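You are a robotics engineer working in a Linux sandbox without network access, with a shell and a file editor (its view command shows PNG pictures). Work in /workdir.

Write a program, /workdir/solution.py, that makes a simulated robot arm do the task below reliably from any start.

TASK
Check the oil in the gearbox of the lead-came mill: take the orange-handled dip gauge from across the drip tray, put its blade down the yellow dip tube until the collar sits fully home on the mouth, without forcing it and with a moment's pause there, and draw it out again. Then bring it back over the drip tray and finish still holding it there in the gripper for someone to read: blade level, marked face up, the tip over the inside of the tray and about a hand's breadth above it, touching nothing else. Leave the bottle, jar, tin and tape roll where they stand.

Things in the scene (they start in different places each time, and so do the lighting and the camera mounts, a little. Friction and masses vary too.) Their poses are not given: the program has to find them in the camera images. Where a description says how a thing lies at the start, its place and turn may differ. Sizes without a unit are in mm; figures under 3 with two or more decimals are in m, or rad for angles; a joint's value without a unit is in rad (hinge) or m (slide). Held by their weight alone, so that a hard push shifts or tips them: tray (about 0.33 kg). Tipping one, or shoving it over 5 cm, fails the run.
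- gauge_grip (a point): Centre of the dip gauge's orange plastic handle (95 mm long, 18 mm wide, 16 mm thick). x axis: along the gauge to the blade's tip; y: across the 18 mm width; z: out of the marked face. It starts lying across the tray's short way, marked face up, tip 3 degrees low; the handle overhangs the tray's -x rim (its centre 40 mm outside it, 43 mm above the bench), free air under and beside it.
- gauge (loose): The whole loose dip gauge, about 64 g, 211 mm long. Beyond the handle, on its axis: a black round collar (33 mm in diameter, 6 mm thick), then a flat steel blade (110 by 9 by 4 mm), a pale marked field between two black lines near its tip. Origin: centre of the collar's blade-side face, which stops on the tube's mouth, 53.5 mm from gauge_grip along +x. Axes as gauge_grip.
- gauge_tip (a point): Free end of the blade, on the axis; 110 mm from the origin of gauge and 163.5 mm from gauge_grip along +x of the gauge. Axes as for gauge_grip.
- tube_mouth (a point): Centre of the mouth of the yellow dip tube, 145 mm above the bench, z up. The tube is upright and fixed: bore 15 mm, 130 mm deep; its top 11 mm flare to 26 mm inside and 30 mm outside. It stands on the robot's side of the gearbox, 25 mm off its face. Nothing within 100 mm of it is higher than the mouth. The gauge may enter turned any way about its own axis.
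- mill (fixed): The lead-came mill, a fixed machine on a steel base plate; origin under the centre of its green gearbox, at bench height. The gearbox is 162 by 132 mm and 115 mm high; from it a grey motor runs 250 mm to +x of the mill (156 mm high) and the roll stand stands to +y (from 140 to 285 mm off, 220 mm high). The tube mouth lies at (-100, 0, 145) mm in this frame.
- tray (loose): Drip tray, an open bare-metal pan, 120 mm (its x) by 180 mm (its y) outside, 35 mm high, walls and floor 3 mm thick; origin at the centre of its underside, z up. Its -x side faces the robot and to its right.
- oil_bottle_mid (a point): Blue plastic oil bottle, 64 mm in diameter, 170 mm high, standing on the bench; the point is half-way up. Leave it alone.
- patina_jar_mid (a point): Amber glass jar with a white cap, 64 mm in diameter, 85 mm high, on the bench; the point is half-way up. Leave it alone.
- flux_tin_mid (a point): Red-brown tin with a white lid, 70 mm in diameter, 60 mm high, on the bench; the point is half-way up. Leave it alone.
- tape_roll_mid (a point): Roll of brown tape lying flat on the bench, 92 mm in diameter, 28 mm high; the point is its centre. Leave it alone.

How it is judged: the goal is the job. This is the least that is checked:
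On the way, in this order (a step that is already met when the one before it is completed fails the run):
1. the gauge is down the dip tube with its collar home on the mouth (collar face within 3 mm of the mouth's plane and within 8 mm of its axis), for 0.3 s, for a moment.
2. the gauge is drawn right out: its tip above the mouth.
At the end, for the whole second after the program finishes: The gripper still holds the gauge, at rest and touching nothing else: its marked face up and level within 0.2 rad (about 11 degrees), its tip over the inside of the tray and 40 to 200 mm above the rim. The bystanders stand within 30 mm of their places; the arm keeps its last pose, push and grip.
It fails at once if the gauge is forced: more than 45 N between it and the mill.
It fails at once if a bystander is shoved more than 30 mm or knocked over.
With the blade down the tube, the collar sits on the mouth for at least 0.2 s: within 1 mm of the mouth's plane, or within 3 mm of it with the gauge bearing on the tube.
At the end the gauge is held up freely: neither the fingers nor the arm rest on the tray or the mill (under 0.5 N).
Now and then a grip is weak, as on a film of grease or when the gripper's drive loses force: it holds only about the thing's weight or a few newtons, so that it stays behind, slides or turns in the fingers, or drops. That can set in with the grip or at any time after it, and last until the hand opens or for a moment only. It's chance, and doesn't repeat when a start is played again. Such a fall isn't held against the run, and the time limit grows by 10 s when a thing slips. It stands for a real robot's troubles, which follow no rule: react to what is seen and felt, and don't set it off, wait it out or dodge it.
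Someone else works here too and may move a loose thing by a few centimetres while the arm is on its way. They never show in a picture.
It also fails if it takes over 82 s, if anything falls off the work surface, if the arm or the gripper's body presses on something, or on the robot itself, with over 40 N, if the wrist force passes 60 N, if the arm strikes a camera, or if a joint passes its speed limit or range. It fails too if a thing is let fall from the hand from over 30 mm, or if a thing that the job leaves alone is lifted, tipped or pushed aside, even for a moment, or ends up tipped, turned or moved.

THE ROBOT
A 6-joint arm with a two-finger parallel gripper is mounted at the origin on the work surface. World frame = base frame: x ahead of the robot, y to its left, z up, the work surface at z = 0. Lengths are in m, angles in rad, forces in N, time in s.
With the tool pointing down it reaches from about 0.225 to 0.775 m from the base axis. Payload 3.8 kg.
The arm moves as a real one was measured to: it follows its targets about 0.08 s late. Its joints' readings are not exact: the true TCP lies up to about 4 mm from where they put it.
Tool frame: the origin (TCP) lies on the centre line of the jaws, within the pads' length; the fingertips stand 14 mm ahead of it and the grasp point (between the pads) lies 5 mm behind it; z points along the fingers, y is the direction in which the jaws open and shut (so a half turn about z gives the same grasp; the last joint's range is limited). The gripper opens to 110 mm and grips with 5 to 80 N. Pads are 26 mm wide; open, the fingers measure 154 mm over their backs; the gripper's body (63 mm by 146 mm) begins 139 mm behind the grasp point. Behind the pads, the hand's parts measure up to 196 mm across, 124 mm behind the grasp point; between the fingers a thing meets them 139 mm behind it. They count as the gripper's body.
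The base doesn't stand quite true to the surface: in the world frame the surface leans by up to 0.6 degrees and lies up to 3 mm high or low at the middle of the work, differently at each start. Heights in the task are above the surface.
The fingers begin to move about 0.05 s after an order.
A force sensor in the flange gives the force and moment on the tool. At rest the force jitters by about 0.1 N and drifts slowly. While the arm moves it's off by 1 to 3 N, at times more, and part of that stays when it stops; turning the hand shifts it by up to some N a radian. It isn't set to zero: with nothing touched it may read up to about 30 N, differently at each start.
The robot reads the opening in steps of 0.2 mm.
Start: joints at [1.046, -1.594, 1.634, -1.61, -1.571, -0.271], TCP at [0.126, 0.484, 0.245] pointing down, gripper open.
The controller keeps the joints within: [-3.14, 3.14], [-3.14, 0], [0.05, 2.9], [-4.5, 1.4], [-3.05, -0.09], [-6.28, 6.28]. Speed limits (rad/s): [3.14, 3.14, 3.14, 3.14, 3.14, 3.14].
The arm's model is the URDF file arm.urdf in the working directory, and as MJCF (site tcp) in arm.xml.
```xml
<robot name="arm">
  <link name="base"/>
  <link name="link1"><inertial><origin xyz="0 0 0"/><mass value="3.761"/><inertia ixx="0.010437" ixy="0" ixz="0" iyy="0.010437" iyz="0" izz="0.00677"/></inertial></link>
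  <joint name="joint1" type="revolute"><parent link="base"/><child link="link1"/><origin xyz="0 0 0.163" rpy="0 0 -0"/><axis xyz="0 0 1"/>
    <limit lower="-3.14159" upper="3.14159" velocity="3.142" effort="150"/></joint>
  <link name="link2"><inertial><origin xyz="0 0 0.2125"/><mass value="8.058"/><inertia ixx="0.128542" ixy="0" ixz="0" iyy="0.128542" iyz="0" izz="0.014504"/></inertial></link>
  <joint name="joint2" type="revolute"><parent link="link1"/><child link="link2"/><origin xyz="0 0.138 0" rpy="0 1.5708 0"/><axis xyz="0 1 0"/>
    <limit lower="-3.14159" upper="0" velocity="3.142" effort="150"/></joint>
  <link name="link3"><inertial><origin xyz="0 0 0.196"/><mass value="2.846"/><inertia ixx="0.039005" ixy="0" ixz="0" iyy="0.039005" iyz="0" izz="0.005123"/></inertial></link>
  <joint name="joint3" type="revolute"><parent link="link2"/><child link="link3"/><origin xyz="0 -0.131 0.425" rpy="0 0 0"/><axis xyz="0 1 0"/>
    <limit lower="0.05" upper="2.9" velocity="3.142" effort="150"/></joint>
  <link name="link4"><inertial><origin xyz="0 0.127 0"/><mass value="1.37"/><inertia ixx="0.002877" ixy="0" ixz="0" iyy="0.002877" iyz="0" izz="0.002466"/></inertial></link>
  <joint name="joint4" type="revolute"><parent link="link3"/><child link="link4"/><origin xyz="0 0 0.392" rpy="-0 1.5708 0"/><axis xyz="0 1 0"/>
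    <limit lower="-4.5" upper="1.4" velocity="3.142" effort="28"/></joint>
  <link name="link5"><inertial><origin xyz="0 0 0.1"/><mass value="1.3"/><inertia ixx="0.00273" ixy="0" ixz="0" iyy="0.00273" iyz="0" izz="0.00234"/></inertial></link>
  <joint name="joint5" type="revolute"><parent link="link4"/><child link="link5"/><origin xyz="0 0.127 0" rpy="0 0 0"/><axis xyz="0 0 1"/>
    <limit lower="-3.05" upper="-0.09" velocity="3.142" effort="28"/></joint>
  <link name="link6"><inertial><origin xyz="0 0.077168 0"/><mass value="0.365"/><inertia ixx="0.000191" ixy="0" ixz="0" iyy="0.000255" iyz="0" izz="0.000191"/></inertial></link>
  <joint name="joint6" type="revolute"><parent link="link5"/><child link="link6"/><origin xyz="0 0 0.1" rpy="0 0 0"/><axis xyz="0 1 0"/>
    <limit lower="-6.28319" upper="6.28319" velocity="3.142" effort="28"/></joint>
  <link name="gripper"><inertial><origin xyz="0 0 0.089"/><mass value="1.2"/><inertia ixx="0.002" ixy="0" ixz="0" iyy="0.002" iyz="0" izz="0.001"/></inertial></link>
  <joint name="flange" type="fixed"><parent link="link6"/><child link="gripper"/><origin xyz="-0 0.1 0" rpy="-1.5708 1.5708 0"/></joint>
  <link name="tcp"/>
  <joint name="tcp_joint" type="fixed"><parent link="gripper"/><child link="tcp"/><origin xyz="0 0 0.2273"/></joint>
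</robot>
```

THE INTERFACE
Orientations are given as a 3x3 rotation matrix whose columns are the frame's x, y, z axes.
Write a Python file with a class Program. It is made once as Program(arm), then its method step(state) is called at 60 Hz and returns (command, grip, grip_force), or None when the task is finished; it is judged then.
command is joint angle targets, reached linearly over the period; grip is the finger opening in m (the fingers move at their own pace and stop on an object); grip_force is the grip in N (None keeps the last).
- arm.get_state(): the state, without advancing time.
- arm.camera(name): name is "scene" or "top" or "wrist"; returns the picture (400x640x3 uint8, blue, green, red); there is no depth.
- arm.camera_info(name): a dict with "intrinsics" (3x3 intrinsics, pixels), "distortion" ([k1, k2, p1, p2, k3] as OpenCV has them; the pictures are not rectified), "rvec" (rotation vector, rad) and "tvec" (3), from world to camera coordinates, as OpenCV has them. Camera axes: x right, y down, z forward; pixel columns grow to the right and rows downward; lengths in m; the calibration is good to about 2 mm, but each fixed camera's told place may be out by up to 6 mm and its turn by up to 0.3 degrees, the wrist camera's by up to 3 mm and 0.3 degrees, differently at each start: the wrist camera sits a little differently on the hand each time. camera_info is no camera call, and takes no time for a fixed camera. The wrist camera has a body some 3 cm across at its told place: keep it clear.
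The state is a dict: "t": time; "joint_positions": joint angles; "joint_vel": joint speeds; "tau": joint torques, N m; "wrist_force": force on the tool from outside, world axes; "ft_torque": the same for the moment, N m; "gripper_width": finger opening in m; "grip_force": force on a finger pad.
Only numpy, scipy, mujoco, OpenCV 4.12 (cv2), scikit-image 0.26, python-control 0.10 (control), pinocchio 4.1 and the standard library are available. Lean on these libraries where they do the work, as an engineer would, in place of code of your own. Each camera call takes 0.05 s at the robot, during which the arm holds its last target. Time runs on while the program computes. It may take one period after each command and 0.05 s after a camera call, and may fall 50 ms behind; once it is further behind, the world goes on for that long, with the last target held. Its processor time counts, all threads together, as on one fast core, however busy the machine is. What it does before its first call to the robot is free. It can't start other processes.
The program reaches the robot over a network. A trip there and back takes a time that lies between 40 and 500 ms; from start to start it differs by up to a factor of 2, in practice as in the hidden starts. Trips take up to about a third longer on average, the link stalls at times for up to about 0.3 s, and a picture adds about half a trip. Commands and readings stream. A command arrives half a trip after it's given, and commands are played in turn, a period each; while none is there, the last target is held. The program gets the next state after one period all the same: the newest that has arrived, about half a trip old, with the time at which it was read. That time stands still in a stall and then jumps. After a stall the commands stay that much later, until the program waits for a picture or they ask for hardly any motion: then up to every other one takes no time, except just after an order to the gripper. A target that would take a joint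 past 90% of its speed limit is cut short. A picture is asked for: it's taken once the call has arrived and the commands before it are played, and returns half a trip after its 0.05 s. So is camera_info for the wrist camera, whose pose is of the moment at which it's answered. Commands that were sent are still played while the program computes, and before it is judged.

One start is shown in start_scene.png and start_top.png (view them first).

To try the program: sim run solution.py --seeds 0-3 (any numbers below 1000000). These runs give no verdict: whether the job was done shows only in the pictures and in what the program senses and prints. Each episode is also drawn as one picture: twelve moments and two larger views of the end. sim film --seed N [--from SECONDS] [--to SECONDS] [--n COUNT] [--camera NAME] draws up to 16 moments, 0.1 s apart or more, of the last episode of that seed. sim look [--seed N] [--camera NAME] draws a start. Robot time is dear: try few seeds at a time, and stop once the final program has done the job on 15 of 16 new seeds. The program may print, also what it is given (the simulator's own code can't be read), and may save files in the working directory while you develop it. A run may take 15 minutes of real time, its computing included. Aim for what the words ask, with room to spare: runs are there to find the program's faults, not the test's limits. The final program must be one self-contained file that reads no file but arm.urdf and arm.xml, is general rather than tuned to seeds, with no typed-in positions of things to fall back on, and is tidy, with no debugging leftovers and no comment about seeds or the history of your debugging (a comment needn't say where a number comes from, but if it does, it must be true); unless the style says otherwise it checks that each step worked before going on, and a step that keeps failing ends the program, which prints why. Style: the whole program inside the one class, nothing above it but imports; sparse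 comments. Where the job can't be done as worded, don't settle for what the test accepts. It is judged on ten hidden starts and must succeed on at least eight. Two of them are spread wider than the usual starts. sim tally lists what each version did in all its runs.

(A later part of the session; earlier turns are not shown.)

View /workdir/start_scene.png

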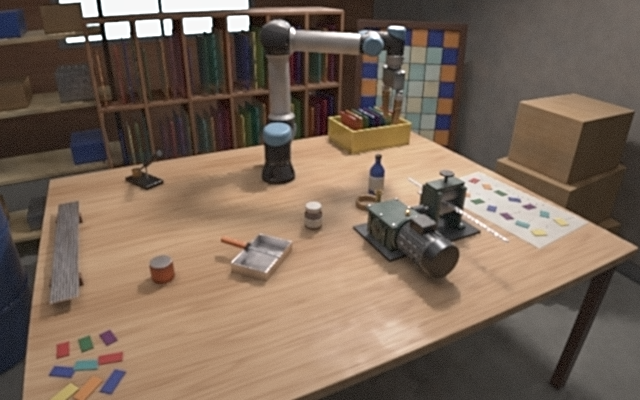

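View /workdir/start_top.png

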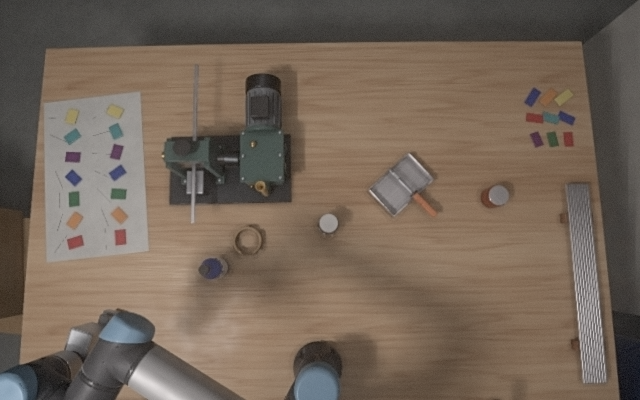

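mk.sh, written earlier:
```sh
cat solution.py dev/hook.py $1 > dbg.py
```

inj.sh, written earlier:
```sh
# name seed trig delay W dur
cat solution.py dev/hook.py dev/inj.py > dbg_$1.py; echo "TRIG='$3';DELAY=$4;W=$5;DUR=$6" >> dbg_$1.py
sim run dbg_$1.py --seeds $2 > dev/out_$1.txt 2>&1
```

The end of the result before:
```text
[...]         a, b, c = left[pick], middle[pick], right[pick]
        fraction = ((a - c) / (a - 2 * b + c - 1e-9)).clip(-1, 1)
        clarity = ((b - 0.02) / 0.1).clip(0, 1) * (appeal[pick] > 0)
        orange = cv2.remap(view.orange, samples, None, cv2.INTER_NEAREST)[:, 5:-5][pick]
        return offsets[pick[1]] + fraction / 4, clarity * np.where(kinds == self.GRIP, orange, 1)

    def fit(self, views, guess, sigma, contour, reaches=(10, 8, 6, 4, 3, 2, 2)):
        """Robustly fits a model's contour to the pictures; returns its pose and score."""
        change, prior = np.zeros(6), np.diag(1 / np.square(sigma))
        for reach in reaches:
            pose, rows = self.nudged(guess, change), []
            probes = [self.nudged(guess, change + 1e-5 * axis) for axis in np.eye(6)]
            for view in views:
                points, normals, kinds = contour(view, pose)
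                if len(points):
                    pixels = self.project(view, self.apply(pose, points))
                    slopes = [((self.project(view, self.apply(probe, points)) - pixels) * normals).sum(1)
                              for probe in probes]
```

```bash
cd /workdir && sim run solution.py --seeds 306-310 2>&1 | tail -60; sim run solution.py --seeds 311-315 2>&1 | tail -60
```

View /workdir/pics/film_57_302.png

```text
seed 306: ran (39.73 s, 0.98 s of it while the program computed)
  peaks (forces smoothed over 0.04 s; joint_speed as a share of its limit): {'wrist_N': 6.38, 'joint_speed': 0.65}
  printed:
     11.6 s  pick_up: the gauge did not come up with the hand
     16.7 s  gauge picked up
     29.8 s  collar home
     33.6 s  gauge drawn out
     38.4 s  holding the gauge level, its tip 95 mm above the tray's rim
seed 307: ran (33.28 s, 0.38 s of it while the program computed)
  peaks (forces smoothed over 0.04 s; joint_speed as a share of its limit): {'wrist_N': 6.31, 'joint_speed': 0.65}
  printed:
      9.8 s  gauge picked up
     23.3 s  collar home
     27.0 s  gauge drawn out
     31.9 s  holding the gauge level, its tip 95 mm above the tray's rim
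seed 308: ran (35.84 s, 0.53 s of it while the program computed)
  peaks (forces smoothed over 0.04 s; joint_speed as a share of its limit): {'wrist_N': 7.73, 'joint_speed': 0.65}
  printed:
     10.7 s  gauge picked up
     25.5 s  collar home
     29.4 s  gauge drawn out
     34.5 s  holding the gauge level, its tip 95 mm above the tray's rim
seed 309: ran (35.26 s, 0.46 s of it while the program computed)
  peaks (forces smoothed over 0.04 s; joint_speed as a share of its limit): {'wrist_N': 5.91, 'joint_speed': 0.65}
  printed:
     10.1 s  gauge picked up
     25.0 s  collar home
     28.8 s  gauge drawn out
     33.9 s  holding the gauge level, its tip 95 mm above the tray's rim
seed 310: ran (33.27 s, 0.78 s of it while the program computed)
  peaks (forces smoothed over 0.04 s; joint_speed as a share of its limit): {'wrist_N': 5.34, 'joint_speed': 0.65}
  printed:
     10.0 s  gauge picked up
     23.2 s  collar home
     27.0 s  gauge drawn out
     31.9 s  holding the gauge level, its tip 95 mm above the tray's rim
seed 306 drawn, picture: /workdir/pics/film_62_306.png
seed 307 drawn, picture: /workdir/pics/film_62_307.png
seed 308 drawn, picture: /workdir/pics/film_62_308.png
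seed 309 drawn, picture: /workdir/pics/film_62_309.png
seed 310 drawn, picture: /workdir/pics/film_62_310.png
5 run
seed 311: ran (34.08 s, 0.58 s of it while the program computed)
  peaks (forces smoothed over 0.04 s; joint_speed as a share of its limit): {'wrist_N': 6.57, 'joint_speed': 0.65}
  printed:
      9.9 s  gauge picked up
     23.7 s  collar home
     27.5 s  gauge drawn out
     32.7 s  holding the gauge level, its tip 95 mm above the tray's rim
seed 312: ran (34.54 s, 0.89 s of it while the program computed)
  peaks (forces smoothed over 0.04 s; joint_speed as a share of its limit): {'wrist_N': 6.3, 'joint_speed': 0.65}
  printed:
      9.3 s  no firm grip, opening again
     11.5 s  gauge picked up
     24.6 s  collar home
     28.4 s  gauge drawn out
     33.2 s  holding the gauge level, its tip 95 mm above the tray's rim
seed 313: ran (35.33 s, 0.53 s of it while the program computed)
  peaks (forces smoothed over 0.04 s; joint_speed as a share of its limit): {'wrist_N': 7.17, 'joint_speed': 0.65}
  printed:
      9.1 s  no firm grip, opening again
     11.5 s  gauge picked up
     25.3 s  collar home
     29.1 s  gauge drawn out
     34.0 s  holding the gauge level, its tip 95 mm above the tray's rim
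seed 314: ran (32.27 s, 0.48 s of it while the program computed)
  peaks (forces smoothed over 0.04 s; joint_speed as a share of its limit): {'wrist_N': 6.71, 'joint_speed': 0.65}
  printed:
      9.5 s  gauge picked up
     22.3 s  collar home
     26.1 s  gauge drawn out
     30.9 s  holding the gauge level, its tip 95 mm above the tray's rim
seed 315: ran (34.29 s, 0.35 s of it while the program computed)
  peaks (forces smoothed over 0.04 s; joint_speed as a share of its limit): {'wrist_N': 5.7, 'joint_speed': 0.65}
  printed:
      9.9 s  gauge picked up
     24.1 s  collar home
     27.8 s  gauge drawn out
     32.9 s  holding the gauge level, its tip 95 mm above the tray's rim
seed 311 drawn, picture: /workdir/pics/film_67_311.png
seed 312 drawn, picture: /workdir/pics/film_67_312.png
seed 313 drawn, picture: /workdir/pics/film_67_313.png
seed 314 drawn, picture: /workdir/pics/film_67_314.png
seed 315 drawn, picture: /workdir/pics/film_67_315.png
5 run
```

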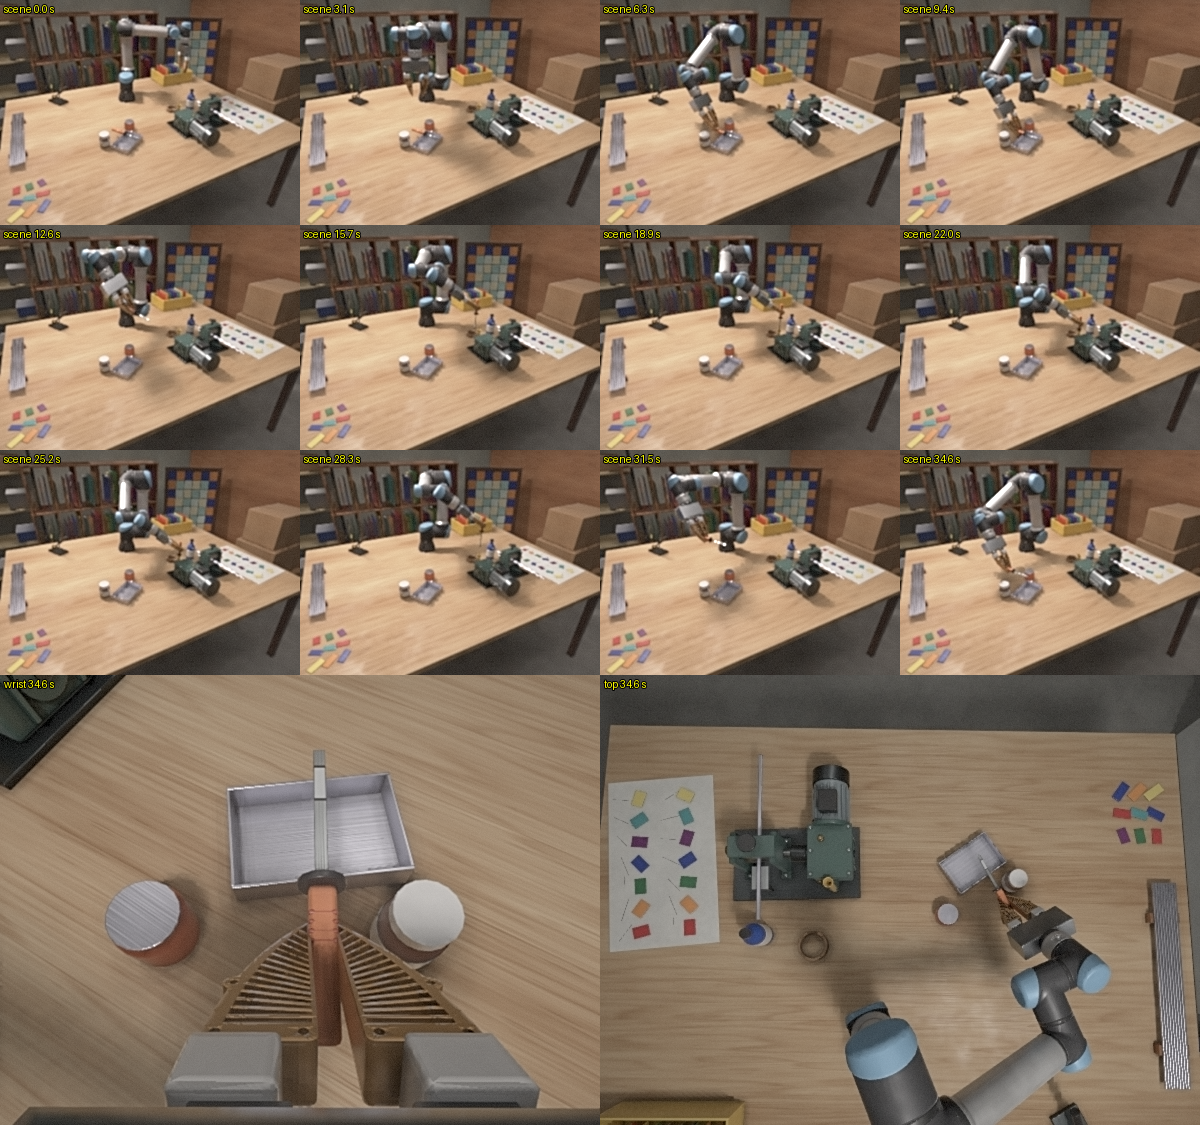

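```bash
cd /workdir && python - <<'E'
import cv2,glob,numpy as np
t=[]
for s in range(300,316):
    f=sorted(glob.glob(f'pics/film_*_{s}.png'))[-1]
    m=cv2.imread(f)
    a=m[700:1050,200:440].copy(); b=m[760:1110,880:1130].copy()
    cv2.putText(a,str(s),(4,18),0,0.6,(0,255,255),2)
    t.append(np.hstack([a,b]))
cv2.imwrite('m.png',np.vstack([np.hstack(t[i:i+4]) for i in range(0,16,4)]))
E
sim tally solution.py | tail -30; sim film --seed 306 --from 8 --to 30 --n 16 --camera wrist
```

View /workdir/m.png

```text
versions 1-13: 18 runs
version 14, dbg_b.py: 1 runs, on seeds 16; peak wrist force 8 N, highest fall 0 mm, largest shift of a thing to be left alone 0 mm
version 15, dbg_c.py: 1 runs, on seeds 17; peak wrist force 9 N, highest fall 237 mm, largest shift of a thing to be left alone 0 mm
version 16, dbg_a.py: 1 runs, on seeds 15; peak wrist force 8 N, highest fall 262 mm, largest shift of a thing to be left alone 0 mm
version 17, dbg_b.py: 1 runs, on seeds 18; peak wrist force 9 N, highest fall 164 mm, largest shift of a thing to be left alone 0 mm
version 18, solution.py: 4 runs, on seeds 100-103; peak wrist force 6 N, highest fall 0 mm, largest shift of a thing to be left alone 0 mm
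version 19, dbg.py: 2 runs, on seeds 51,103; peak wrist force 9 N, highest fall 0 mm, largest shift of a thing to be left alone 0 mm
version 20, dbg.py: 1 runs, on seeds 51; peak wrist force 8 N, highest fall 0 mm, largest shift of a thing to be left alone 0 mm
version 21, dbg.py: 2 runs, on seeds 51,66; peak wrist force 12 N, highest fall 0 mm, largest shift of a thing to be left alone 0 mm
version 22, solution.py: 16 runs, on seeds 200-215; peak wrist force 12 N, highest fall 0 mm, largest shift of a thing to be left alone 0 mm
version 23, dbg.py: 2 runs, on seeds 214-215; peak wrist force 8 N, highest fall 0 mm, largest shift of a thing to be left alone 0 mm
version 24, dbg.py: 2 runs, on seeds 214-215; peak wrist force 8 N, highest fall 0 mm, largest shift of a thing to be left alone 0 mm
version 25, solution.py as it stands: 16 runs, on seeds 300-315; peak wrist force 10 N, highest fall 0 mm, largest shift of a thing to be left alone 0 mm
picture: /workdir/pics/part_2_306.png
```

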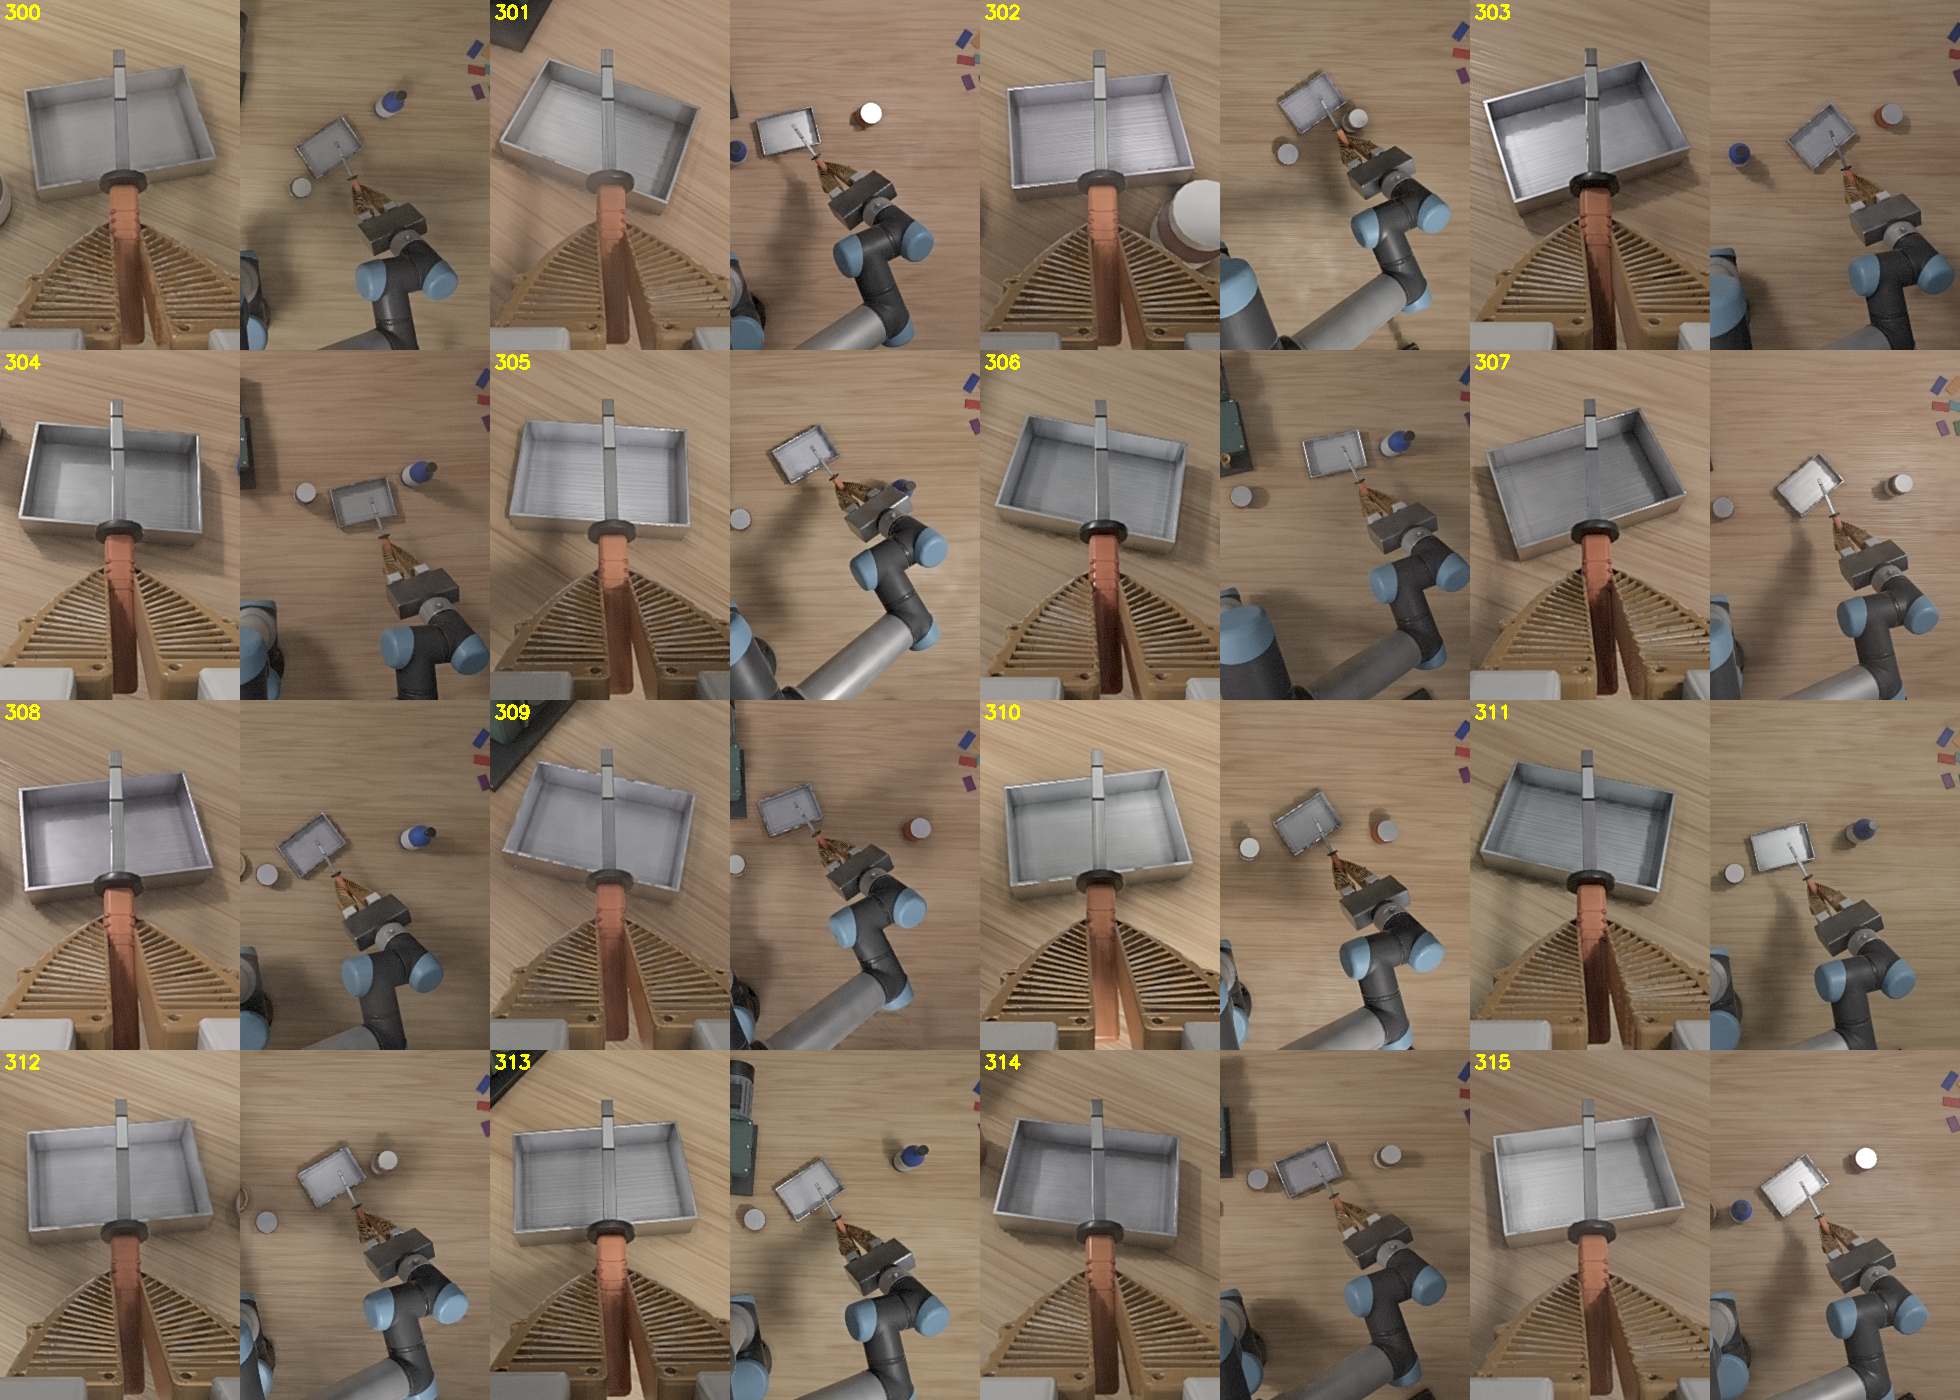

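View /workdir/pics/part_2_306.png

```bash
cd /workdir && grep -nE "open\(|imwrite|pickle|seed|debug|TODO" solution.py; sed -n 1000,1074p solution.py; ls
```

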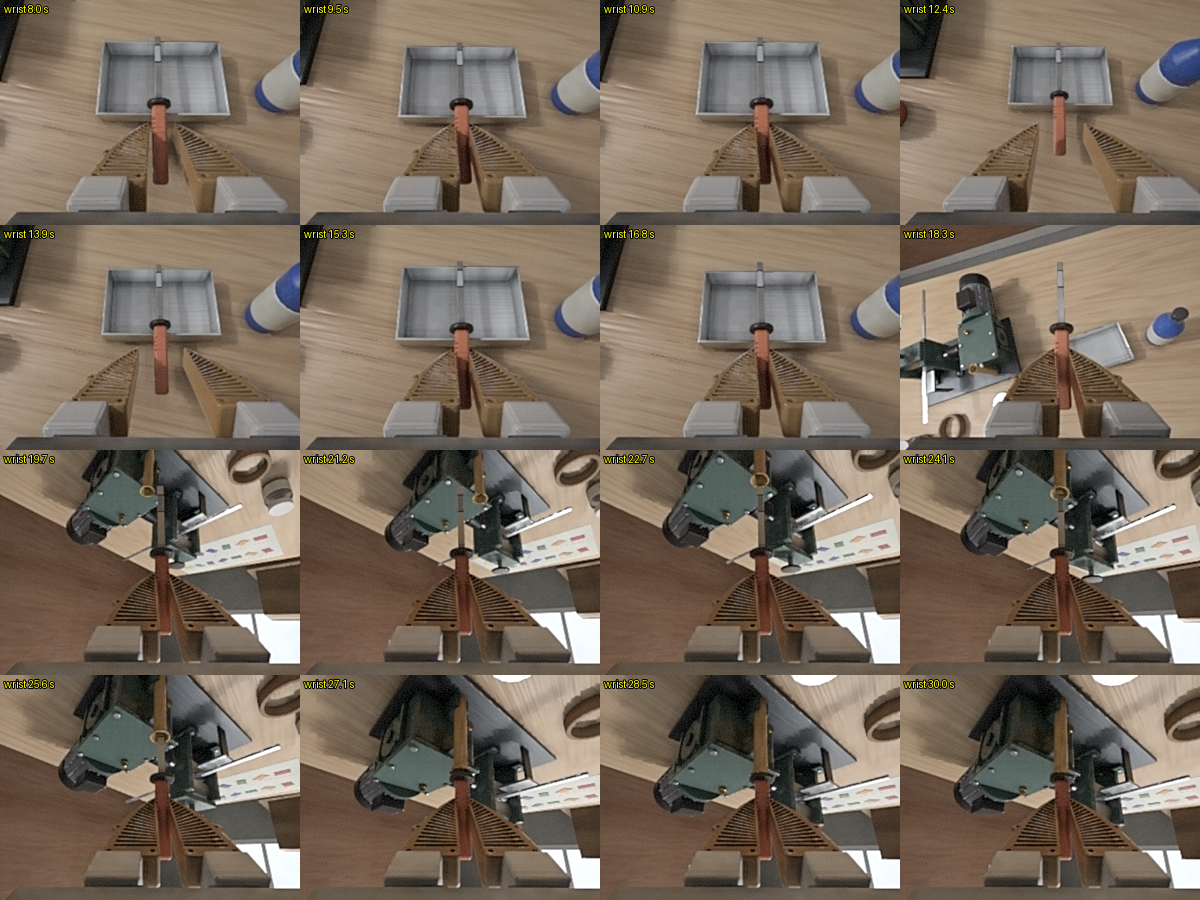

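```text
                              for probe in probes]
                    rows.append((np.column_stack(slopes) / 1e-5, kinds,
                                 *self.find_edges(view, pixels, normals, kinds, reach)))
            if not rows:
                return guess, self.score(np.zeros(0), np.zeros(0))
            jacobian, kinds, offsets, clarity = (np.concatenate(column) for column in zip(*rows))
            residual = offsets
            for scale in (1, 0.6, 0.4, 0.3):
                weighted = jacobian.T * clarity / (1 + (residual / (scale * reach)) ** 2) ** 2
                update = np.linalg.solve(weighted @ jacobian + prior, weighted @ offsets - prior @ change)
                residual = offsets - jacobian @ update
            change += update
        return self.nudged(guess, change), self.score(kinds, clarity * np.exp(-0.5 * (residual / 0.8) ** 2))

    def score(self, kinds, matched):
        """The share of each kind of contour point that was matched, and the evidence beyond chance."""
        counts = np.bincount(kinds.astype(int), minlength=5)
        shares = np.bincount(kinds.astype(int), matched, 5) / counts.clip(1)
        return SimpleNamespace(**dict(zip(("handle", "collar", "blade", "marks", "ring"), shares)),
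                               merit=(shares - 0.3) @ (counts / 14).clip(0, 1))

    # ---------------------------------------------------------------- geometry

    def camera_pose(self, lens):
        pose = np.eye(4)
        pose[:3, :3], pose[:3, 3] = cv2.Rodrigues(np.array(lens["rvec"]))[0], lens["tvec"]
        return np.linalg.inv(pose)

    def project(self, view, points):
        local = (points - view.pose[:3, 3]) @ view.pose[:3, :3]
        return local[..., :2] / np.maximum(local[..., 2:], 0.01) * np.diag(view.K)[:2] + view.K[:2, 2]

    def frame(self, origin, x, z):
        pose = np.eye(4)
        pose[:3] = np.column_stack([x, np.cross(z, x), z, origin])
        return pose

    def upright(self, collar, face_azimuth):
        return self.frame(collar, -self.UP, self.heading(face_azimuth))

    def apply(self, pose, points):
        return np.asarray(points) @ pose[:3, :3].T + pose[:3, 3]

    def shifted(self, pose, offset):
        pose = pose.copy()
        pose[:3, 3] += offset
        return pose

    def at_height(self, pose, height):
        return self.shifted(pose, (height - pose[2, 3]) * self.UP)

    def backed(self, tool, distance):
        return self.shifted(tool, -distance * tool[:3, 2])

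    def nudged(self, pose, twist):
        """The pose moved by a translation and a rotation vector in its own axes."""
        change = np.eye(4)
        change[:3, :3], change[:3, 3] = cv2.Rodrigues(np.array(twist[3:], float))[0], twist[:3]
        return pose @ change

    def apart(self, a, b):
        """Horizontal distance between two poses."""
        return np.linalg.norm((a - b)[:2, 3])

    def angle(self, a, b):
        return Rotation.from_matrix(a[:3, :3].T @ b[:3, :3]).magnitude()

    def azimuth(self, vector):
        return np.arctan2(vector[1], vector[0])

    def heading(self, azimuth):
        return np.array([np.cos(azimuth), np.sin(azimuth), 0.0])

    def grid(self, *ticks):
        return np.array(list(itertools.product(*ticks)), float)
arm.urdf
arm.xml
dbg.py
dbg_a.py
dbg_b.py
dbg_c.py
dev
inj.sh
m.png
m2.png
m475.png
m488.png
mk.sh
pics
probe.py
solution.py
start_scene.png
start_top.png
```

```bash
cd /workdir && mv dbg.py dbg_a.py dbg_b.py dbg_c.py probe.py inj.sh mk.sh m.png m2.png m475.png m488.png dev/ && ls
```

```text
arm.urdf
arm.xml
dev
pics
solution.py
start_scene.png
start_top.png
```

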